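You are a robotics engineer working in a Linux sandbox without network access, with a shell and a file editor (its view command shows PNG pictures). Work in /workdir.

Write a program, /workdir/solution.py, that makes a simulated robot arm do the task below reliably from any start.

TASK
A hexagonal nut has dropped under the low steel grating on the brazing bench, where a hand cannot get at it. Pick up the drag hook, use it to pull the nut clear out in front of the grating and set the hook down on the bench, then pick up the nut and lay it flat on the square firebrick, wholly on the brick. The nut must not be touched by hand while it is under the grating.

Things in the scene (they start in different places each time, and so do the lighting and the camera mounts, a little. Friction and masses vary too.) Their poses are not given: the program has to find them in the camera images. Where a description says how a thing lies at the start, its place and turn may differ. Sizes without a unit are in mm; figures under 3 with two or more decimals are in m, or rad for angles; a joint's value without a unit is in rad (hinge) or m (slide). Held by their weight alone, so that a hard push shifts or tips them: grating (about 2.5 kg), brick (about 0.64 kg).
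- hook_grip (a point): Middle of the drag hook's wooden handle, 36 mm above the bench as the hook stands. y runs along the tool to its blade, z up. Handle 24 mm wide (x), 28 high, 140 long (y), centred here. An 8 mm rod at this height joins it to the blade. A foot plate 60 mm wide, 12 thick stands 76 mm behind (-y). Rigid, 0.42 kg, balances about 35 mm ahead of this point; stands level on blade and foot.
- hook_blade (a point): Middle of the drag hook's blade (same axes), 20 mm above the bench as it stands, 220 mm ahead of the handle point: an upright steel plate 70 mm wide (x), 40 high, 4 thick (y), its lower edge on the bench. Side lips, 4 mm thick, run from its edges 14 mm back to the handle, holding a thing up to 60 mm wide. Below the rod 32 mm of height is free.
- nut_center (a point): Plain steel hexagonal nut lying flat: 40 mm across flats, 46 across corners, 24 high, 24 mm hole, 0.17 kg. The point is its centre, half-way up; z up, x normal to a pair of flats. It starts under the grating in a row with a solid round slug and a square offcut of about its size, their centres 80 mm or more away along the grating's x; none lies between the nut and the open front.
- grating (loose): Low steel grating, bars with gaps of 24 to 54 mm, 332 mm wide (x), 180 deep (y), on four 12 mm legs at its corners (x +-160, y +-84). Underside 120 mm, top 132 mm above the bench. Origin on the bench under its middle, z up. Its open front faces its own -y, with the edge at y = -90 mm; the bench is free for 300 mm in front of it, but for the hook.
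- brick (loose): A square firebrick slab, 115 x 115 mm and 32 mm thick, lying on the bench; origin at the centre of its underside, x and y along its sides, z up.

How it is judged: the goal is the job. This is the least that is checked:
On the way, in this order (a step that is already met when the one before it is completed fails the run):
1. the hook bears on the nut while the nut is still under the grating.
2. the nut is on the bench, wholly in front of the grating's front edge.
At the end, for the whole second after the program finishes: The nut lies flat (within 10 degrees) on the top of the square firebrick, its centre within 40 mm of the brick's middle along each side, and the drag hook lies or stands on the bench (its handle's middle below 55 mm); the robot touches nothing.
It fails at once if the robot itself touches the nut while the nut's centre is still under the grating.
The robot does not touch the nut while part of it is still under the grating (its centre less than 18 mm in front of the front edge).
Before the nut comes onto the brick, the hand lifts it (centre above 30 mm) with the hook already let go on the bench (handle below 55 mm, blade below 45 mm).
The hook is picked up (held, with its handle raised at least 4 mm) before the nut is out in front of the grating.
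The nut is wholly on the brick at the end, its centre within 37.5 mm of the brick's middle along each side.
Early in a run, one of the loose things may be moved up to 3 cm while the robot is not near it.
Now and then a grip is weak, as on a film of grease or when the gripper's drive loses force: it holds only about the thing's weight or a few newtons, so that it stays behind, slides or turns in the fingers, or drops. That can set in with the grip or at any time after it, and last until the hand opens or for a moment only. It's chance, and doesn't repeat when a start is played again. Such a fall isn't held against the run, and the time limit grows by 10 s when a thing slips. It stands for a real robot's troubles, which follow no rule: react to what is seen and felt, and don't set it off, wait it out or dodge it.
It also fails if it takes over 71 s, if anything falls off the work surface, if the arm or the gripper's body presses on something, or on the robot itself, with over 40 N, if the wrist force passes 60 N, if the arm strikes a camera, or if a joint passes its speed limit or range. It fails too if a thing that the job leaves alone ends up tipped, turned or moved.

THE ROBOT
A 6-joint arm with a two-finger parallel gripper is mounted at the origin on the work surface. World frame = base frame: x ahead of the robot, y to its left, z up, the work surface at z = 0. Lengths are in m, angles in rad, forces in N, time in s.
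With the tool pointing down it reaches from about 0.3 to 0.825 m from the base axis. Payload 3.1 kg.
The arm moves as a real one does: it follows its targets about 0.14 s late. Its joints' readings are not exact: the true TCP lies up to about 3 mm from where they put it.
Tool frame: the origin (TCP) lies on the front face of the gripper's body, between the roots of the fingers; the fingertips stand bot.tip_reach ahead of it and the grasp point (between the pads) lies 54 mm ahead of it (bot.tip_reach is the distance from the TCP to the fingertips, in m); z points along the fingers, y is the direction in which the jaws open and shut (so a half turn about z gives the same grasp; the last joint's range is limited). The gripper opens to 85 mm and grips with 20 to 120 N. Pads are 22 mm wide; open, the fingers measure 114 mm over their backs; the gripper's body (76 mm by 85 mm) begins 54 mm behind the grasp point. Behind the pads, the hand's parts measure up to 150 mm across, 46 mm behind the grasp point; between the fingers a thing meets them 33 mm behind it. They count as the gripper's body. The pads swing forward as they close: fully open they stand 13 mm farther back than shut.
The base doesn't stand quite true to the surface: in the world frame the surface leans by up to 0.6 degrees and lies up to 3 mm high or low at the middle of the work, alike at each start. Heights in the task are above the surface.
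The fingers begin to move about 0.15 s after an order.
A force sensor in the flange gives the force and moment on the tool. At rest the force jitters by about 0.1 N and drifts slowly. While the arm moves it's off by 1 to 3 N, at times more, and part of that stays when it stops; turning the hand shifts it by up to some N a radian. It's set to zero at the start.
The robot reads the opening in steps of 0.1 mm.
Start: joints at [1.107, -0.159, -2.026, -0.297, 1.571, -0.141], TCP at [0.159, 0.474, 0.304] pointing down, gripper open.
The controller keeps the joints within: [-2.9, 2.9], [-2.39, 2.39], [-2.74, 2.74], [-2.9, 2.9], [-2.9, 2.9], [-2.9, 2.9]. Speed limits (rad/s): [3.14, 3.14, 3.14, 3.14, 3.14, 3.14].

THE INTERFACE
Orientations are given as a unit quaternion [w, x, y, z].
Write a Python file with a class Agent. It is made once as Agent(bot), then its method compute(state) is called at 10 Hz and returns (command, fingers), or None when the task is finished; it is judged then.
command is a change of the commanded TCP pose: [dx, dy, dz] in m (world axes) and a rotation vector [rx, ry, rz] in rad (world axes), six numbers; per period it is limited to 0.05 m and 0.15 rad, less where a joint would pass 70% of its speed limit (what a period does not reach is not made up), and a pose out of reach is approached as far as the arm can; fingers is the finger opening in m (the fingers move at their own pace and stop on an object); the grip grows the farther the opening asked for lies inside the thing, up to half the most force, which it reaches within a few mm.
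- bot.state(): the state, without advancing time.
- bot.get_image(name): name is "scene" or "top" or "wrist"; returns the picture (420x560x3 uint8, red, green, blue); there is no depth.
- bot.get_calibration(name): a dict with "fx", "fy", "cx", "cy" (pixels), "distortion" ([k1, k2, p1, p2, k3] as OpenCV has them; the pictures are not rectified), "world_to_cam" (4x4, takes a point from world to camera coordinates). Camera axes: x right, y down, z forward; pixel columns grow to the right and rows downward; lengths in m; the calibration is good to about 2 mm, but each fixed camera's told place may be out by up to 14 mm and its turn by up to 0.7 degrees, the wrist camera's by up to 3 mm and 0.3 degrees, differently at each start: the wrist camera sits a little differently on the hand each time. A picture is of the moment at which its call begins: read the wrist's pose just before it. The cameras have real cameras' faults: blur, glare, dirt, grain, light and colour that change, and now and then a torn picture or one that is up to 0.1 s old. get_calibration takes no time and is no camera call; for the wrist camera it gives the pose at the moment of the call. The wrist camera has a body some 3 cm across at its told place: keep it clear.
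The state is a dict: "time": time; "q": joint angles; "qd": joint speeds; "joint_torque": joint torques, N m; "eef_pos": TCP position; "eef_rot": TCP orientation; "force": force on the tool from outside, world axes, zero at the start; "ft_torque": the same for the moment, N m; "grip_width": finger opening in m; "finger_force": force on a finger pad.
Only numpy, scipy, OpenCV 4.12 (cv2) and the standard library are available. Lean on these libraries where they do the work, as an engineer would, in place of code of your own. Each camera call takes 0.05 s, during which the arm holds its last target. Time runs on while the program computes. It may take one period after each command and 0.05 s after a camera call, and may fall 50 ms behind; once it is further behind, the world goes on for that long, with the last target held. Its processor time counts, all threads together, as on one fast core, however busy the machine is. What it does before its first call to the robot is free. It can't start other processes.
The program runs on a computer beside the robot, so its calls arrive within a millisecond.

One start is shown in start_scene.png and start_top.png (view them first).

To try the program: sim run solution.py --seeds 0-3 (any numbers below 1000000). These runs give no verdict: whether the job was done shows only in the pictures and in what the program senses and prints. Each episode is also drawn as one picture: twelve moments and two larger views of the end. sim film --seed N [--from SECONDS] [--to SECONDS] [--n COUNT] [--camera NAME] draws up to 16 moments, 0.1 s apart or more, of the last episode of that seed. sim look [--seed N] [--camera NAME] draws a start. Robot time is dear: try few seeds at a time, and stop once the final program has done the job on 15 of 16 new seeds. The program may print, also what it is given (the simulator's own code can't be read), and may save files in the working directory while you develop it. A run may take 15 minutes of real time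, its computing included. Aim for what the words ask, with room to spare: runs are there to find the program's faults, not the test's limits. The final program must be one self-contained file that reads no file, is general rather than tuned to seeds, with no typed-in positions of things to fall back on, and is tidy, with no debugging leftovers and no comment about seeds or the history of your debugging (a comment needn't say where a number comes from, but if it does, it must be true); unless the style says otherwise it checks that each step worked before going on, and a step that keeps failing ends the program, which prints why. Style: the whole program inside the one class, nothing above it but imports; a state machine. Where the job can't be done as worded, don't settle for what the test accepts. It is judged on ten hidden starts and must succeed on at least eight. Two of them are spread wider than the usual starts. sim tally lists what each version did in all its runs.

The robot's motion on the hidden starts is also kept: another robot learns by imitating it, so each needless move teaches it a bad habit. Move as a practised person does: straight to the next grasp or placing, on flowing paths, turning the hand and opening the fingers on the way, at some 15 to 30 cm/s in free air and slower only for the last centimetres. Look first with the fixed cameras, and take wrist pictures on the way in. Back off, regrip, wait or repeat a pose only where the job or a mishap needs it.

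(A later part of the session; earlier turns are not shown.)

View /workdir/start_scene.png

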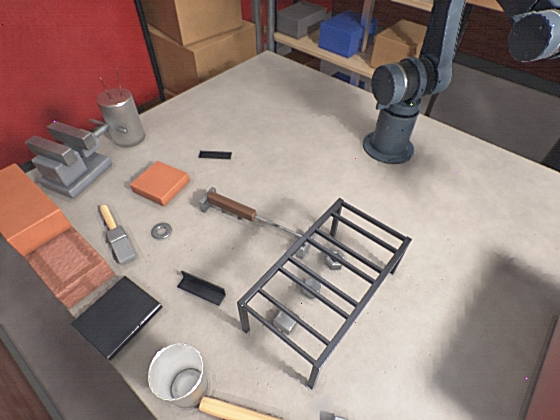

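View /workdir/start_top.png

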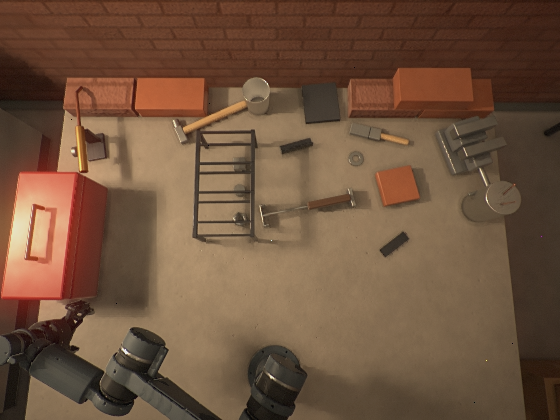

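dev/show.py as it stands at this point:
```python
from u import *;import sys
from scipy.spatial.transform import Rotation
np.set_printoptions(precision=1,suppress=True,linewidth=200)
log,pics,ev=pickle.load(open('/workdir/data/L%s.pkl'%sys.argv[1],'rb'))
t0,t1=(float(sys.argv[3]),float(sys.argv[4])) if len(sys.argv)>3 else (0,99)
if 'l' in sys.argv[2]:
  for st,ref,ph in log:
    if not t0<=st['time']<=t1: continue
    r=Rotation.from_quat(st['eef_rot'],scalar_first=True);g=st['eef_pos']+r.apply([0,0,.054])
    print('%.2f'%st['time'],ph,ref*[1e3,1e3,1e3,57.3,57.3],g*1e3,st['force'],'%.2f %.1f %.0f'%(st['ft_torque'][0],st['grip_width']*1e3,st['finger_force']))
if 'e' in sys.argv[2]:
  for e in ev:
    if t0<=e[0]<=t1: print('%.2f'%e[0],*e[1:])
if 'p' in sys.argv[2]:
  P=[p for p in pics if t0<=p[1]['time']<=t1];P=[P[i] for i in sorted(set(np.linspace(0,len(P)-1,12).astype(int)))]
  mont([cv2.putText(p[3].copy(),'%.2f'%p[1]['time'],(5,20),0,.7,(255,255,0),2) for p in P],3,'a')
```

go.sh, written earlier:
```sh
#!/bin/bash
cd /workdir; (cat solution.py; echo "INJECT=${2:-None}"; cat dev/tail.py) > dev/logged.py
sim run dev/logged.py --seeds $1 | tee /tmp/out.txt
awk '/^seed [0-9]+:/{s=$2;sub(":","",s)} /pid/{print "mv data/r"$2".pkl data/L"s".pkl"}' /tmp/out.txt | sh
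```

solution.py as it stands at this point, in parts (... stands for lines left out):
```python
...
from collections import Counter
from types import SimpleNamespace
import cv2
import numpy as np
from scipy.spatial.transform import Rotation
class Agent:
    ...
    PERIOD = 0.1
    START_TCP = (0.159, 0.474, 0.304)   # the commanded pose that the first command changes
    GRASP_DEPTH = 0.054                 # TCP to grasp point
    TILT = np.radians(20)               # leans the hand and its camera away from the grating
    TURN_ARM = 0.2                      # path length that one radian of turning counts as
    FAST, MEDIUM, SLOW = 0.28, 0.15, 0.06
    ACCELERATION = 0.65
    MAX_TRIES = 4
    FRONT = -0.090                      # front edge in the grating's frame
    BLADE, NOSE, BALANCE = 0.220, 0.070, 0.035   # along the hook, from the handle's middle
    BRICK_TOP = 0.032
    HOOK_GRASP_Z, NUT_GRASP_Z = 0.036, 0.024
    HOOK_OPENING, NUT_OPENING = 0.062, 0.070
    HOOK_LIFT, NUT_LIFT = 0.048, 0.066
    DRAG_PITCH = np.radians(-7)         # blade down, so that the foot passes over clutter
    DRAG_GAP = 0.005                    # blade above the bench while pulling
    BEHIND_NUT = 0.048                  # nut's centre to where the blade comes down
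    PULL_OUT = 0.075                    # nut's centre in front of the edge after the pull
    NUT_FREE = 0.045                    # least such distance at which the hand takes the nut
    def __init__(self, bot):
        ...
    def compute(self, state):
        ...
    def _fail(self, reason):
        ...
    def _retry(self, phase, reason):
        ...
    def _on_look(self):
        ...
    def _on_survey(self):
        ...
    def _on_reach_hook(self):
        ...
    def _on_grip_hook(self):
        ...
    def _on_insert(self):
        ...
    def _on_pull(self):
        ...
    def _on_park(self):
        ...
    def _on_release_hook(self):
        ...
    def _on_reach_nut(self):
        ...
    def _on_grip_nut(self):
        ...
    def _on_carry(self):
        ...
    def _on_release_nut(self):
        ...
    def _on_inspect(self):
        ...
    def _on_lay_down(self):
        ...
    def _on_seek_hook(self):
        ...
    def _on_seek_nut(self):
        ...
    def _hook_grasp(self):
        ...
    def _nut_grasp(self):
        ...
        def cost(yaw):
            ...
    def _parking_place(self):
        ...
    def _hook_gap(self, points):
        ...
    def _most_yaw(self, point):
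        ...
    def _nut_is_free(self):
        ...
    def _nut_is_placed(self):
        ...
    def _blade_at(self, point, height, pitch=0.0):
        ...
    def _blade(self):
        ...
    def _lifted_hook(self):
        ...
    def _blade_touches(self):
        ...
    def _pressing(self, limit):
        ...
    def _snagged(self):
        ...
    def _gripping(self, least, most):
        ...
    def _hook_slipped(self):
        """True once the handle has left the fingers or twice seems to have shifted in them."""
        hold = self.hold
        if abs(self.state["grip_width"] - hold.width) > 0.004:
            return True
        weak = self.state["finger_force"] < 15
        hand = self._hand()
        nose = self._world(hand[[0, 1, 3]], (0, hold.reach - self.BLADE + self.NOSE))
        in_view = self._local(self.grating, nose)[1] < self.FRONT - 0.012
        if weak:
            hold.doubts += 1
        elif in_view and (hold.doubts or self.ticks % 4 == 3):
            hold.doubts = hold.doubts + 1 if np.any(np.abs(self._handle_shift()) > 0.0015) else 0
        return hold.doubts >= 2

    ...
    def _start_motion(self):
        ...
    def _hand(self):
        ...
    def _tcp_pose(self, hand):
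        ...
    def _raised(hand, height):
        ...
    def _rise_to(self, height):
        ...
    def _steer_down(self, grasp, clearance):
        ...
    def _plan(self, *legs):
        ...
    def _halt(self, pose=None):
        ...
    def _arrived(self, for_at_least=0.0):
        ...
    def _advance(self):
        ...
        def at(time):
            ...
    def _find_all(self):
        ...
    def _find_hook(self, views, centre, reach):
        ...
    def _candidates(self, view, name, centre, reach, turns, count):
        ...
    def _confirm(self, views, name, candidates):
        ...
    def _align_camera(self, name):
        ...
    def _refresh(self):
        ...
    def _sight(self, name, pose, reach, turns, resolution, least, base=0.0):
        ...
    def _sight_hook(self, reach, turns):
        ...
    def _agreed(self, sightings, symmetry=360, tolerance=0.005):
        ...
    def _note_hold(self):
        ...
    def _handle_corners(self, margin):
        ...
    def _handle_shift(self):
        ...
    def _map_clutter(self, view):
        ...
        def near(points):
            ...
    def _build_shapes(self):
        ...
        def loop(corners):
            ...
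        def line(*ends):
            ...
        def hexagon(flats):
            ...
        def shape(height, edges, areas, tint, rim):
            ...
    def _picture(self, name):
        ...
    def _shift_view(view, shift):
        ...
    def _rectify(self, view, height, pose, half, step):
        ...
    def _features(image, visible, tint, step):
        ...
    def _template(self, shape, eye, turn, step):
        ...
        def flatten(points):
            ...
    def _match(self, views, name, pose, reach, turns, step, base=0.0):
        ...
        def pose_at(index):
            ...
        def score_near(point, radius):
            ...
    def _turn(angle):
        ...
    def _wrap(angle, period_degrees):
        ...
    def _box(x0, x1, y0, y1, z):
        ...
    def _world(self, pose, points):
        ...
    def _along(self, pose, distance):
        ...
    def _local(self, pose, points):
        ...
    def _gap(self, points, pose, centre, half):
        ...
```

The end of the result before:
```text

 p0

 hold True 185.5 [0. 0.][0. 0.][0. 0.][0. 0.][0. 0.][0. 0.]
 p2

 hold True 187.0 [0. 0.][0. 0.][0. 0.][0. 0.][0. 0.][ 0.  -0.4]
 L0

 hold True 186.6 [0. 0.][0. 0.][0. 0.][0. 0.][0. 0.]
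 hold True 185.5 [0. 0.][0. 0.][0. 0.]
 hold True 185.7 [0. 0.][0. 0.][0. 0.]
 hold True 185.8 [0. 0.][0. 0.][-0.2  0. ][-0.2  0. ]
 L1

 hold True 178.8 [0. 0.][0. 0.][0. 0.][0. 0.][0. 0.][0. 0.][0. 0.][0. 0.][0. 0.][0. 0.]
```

```bash
cd /workdir; sed -i 's/np.abs(self._handle_shift()) > 0.0015/np.abs(self._handle_shift()) > 0.0011/' solution.py; dev/go.sh 2-5 | grep -v drawn
cat > dev/ends.py <<'E'
import sys,glob,cv2,numpy as np,re
A=[]
for s in sys.argv[1:]:
    f=max(glob.glob(f'/workdir/pics/film_*_{s}.png'),key=lambda f:int(f.split('_')[1]));im=cv2.imread(f)[675:]
    A.append(cv2.putText(cv2.resize(im,None,fx=.75,fy=.75,interpolation=cv2.INTER_AREA),s,(200,30),0,1,(0,255,255),2))
if len(A)%2:A.append(A[0]*0)
cv2.imwrite('/workdir/pics/a.png',np.vstack([np.hstack(A[i:i+2]) for i in range(0,len(A),2)]))
E
python3 dev/ends.py 2 3 4 5; for s in 2 3 4 5; do echo $s; python3 dev/show.py $s e | grep -v survey.wrist.grat| grep -v 'handle \[0. 0.\]'; done
```

View /workdir/pics/a.png

```text
seed 2: ran (19.25 s, 0.4 s of it while the program computed)
  peaks (forces smoothed over 0.04 s; joint_speed as a share of its limit): {'wrist_N': 5.43, 'joint_speed': 0.45}
  printed:
    survey@0.0 reach_hook@2.8 grip_hook@4.6 insert@5.1 pull@7.8 park@9.7 release_hook@11.2 reach_nut@11.4 grip_nut@13.4 carry@13.8 release_nut@16.8 inspect@17.1 done@17.9 
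    pid 23523 G [539. 347.  -3.] nut on brick [-1. -2.]
seed 3: ran (18.47 s, 0.38 s of it while the program computed)
  peaks (forces smoothed over 0.04 s; joint_speed as a share of its limit): {'wrist_N': 5.57, 'joint_speed': 0.42}
  printed:
    survey@0.0 reach_hook@3.0 grip_hook@4.5 insert@5.0 pull@7.3 park@9.1 release_hook@10.7 reach_nut@11.0 grip_nut@13.0 carry@13.4 release_nut@16.0 inspect@16.3 done@17.1 
    pid 23524 G [574. 285.   1.] nut on brick [-5. -0.]
seed 4: ran (19.4 s, 0.4 s of it while the program computed)
  peaks (forces smoothed over 0.04 s; joint_speed as a share of its limit): {'wrist_N': 5.98, 'joint_speed': 0.41}
  printed:
    survey@0.0 reach_hook@2.5 grip_hook@4.4 insert@4.9 pull@7.8 park@9.8 release_hook@11.2 reach_nut@11.6 grip_nut@13.5 carry@13.9 release_nut@16.9 inspect@17.2 done@18.1 
    pid 23527 G [463. 333.   3.] nut on brick [5. 3.]
seed 5: ran (18.47 s, 0.42 s of it while the program computed)
  peaks (forces smoothed over 0.04 s; joint_speed as a share of its limit): {'wrist_N': 5.69, 'joint_speed': 0.32}
  printed:
    survey@0.0 reach_hook@2.7 grip_hook@4.3 insert@4.8 pull@7.3 park@9.2 release_hook@10.5 reach_nut@10.8 grip_nut@12.4 carry@12.8 release_nut@16.0 inspect@16.3 done@17.1 
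    pid 23526 G [532. 377.  -3.] nut on brick [2. 2.]
4 run
2
1.60 survey wrist nut [538.8 326.9  -3.4] 0.44
1.75 survey wrist nut [548.7 322.7  46.6] 0.36
1.90 survey wrist nut [673.7 367.5  27.8] 0.27
2.05 survey wrist nut [540.4 326.6  46.6] 0.45
2.20 survey wrist nut [540.9 325.9  46.6] 0.72
2.35 survey wrist nut [541.  325.8  46.6] 0.74
2.50 survey wrist nut [541.1 325.8  46.6] 0.79
2.65 survey wrist nut [541.2 326.1  46.6] 0.87
2.80 survey scene grating [540.5 354.   -3.3] 0.78
3.55 reach_hook wrist nose [534.3 -89.8 338.4] 0.32
3.70 reach_hook wrist nose [ 522.2 -124.3  341.2] 0.64
3.85 reach_hook wrist nose [ 522.  -125.   341.6] 0.68
4.70 grip_hook scene grating [539.1 346.9  -3.4] 0.81
4.70 grip_hook top grating [540.1 353.8  -3.2] 0.58
4.70 grip_hook scene+top nut [541.1 328.6  46.6] 0.42
5.10 grip_hook wrist nose [ 521.8 -126.7  -19.4] 0.61
10.65 park scene grating [539.  346.9  -3.4] 0.81
10.65 park top grating [539.4 347.   -3.2] 0.61
10.65 park scene+top nut [526.3 184.4  25.7] 0.78
11.95 reach_nut wrist nut [529.5 184.9  26.7] 0.29
12.10 reach_nut wrist nut [529.3 185.2  25.6] 0.94
12.25 reach_nut wrist nut [529.  185.   25.4] 0.86
13.50 grip_nut top brick [ 410.6 -360.3    5.4] 0.97
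13.50 grip_nut scene brick [ 424.  -345.1    6. ] 0.86
17.60 inspect wrist nut [ 416.7 -354.9   42.2] 1.1
17.75 inspect wrist nut [ 416.7 -355.    42.3] 1.14
17.90 inspect wrist nut [ 416.7 -355.    42.2] 1.15
3
1.98 survey wrist nut [664.3 268.1   1.3] 0.38
2.12 survey wrist nut [662.8 267.6   1.3] 0.47
2.27 survey wrist nut [663.7 267.2  51.3] 0.43
2.42 survey wrist nut [662.7 267.8   7.8] 0.36
2.58 survey wrist nut [659.4 265.1  10.7] 0.46
2.73 survey wrist nut [663.9 266.9   1.3] 0.59
2.88 survey wrist nut [663.5 267.    1.3] 0.68
3.02 survey scene grating [573.6 282.5   1.5] 0.88
3.17 reach_hook wrist nose [592.3   7.5 352.8] 0.64
3.33 reach_hook wrist nose [593.7 -12.4 349.1] 0.7
3.48 reach_hook wrist nose [590.9  -4.1 353.3] 0.78
3.62 reach_hook wrist nose [591.1  -4.2 352.7] 0.81
4.58 grip_hook scene grating [573.7 284.5   1.4] 0.88
4.58 grip_hook top grating [574.  282.1   1.6] 0.81
4.58 grip_hook scene+top nut [663.3 263.7   1.3] 0.53
4.97 grip_hook wrist nose [591.1  -4.2  -7. ] 0.81
10.18 park scene grating [573.8 284.5   1.4] 0.88
10.18 park top grating [573.8 284.7   1.6] 0.82
10.18 park scene+top nut [658.6 121.5  30.4] 0.91
11.47 reach_nut wrist nut [640.9  99.7 -11.5] 0.27
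11.62 reach_nut wrist nut [661.5 124.8 -28.1] 0.69
11.78 reach_nut wrist nut [661.4 125.1 -28.1] 0.88
13.12 grip_nut top brick [ 631.9 -331.5   13.4] 0.98
13.12 grip_nut scene brick [ 637.1 -323.3   13.8] 0.9
16.82 inspect wrist nut [ 630.2 -328.5    4.1] 1.17
16.98 inspect wrist nut [ 630.2 -328.6    4.3] 1.2
17.12 inspect wrist nut [ 630.1 -328.6    4.3] 1.2
4
1.20 survey wrist nut [372.3 317.7  34.4] 0.45
1.35 survey wrist nut [371.8 316.7  35.5] 0.51
1.50 survey wrist nut [371.6 317.2  38.3] 0.47
1.65 survey wrist nut [371.8 317.4  41.7] 0.56
1.80 survey wrist nut [377.9 312.5  37.3] 0.76
1.95 survey wrist nut [376.7 312.2  35.5] 0.85
2.10 survey wrist nut [371.4 316.   36. ] 0.92
2.25 survey wrist nut [371.3 316.   36.4] 0.95
2.40 survey wrist nut [371.3 315.8  36.8] 0.95
2.55 survey scene grating [450.8 332.1   2.9] 0.72
3.20 reach_hook wrist nose [645.3  44.3 350.4] 0.29
3.35 reach_hook wrist nose [655.9  64.4 354.1] 0.32
3.50 reach_hook wrist nose [644.5  17.1 350.9] 0.57
3.65 reach_hook wrist nose [645.7  15.9 352.5] 0.68
4.50 grip_hook scene grating [463.6 333.    3. ] 0.73
4.50 grip_hook top grating [451.2 331.9   1.6] 0.52
4.50 grip_hook scene+top nut [371.2 317.   35.6] 0.74
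4.90 grip_hook wrist nose [645.3  17.9  -7.8] 0.66
8.60 pull wrist handle [-0.2  0. ] 0
10.65 park scene grating [463.6 333.    3. ] 0.72
10.65 park top grating [463.5 332.6   1.7] 0.53
10.65 park scene+top nut [377.9 166.4  27.2] 0.66
12.05 reach_nut wrist nut [377.5 164.7  32.2] 0.41
12.20 reach_nut wrist nut [377.5 165.   34.1] 0.95
12.35 reach_nut wrist nut [378.  165.1  34.5] 1.0
13.60 grip_nut top brick [ 414.3 -352.8    7.3] 1.01
13.60 grip_nut scene brick [ 426.1 -369.3    8.6] 0.82
17.60 inspect wrist nut [ 424.6 -357.2   49.2] 1.07
17.75 inspect wrist nut [ 424.6 -357.3   49.1] 1.2
17.90 inspect wrist nut [ 424.4 -357.2   49.1] 1.23
18.05 inspect wrist nut [ 424.6 -357.4   49.2] 1.2
5
1.62 survey wrist nut [541.2 368.9  14.1] 0.35
1.77 survey wrist nut [529.  371.1  13.4] 0.54
1.93 survey wrist nut [529.6 370.2  14.3] 0.57
2.08 survey wrist nut [529.1 370.   15.4] 0.58
2.23 survey wrist nut [529.7 370.5  14.2] 0.68
2.38 survey wrist nut [529.7 370.2  16.3] 0.87
2.52 survey wrist nut [529.4 370.3  14.3] 0.94
2.67 survey scene grating [531.4 369.4  -2.6] 0.74
3.12 reach_hook wrist nose [476.4   4.7   9.9] 0.41
3.27 reach_hook wrist nose [503.6   1.   10.5] 0.53
3.42 reach_hook wrist nose [504.6  -1.5  10.5] 0.61
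4.38 grip_hook scene grating [532.3 377.1  -2.8] 0.76
4.38 grip_hook top grating [531.8 369.5  -3.5] 0.47
4.38 grip_hook scene+top nut [527.1 371.2  19.5] 0.58
4.78 grip_hook wrist nose [505.7  -7.   10.5] 0.75
6.92 insert wrist handle [-0.2 -0.4] 0
9.93 park scene grating [532.3 377.   -2.8] 0.76
9.93 park top grating [532.4 378.5  -3.7] 0.49
9.93 park scene+top nut [520.8 213.2  25.1] 0.8
11.32 reach_nut wrist nut [523.8 215.4  25.7] 1.1
11.47 reach_nut wrist nut [523.5 215.   25.6] 1.07
12.53 grip_nut top brick [ 522.7 -385.5    5.6] 1.07
12.53 grip_nut scene brick [ 537.3 -399.7    6.4] 0.67
16.82 inspect wrist nut [ 531.6 -390.7   42.5] 1.1
16.98 inspect wrist nut [ 531.6 -390.8   42.5] 1.12
17.12 inspect wrist nut [ 531.6 -390.7   42.4] 1.13
```

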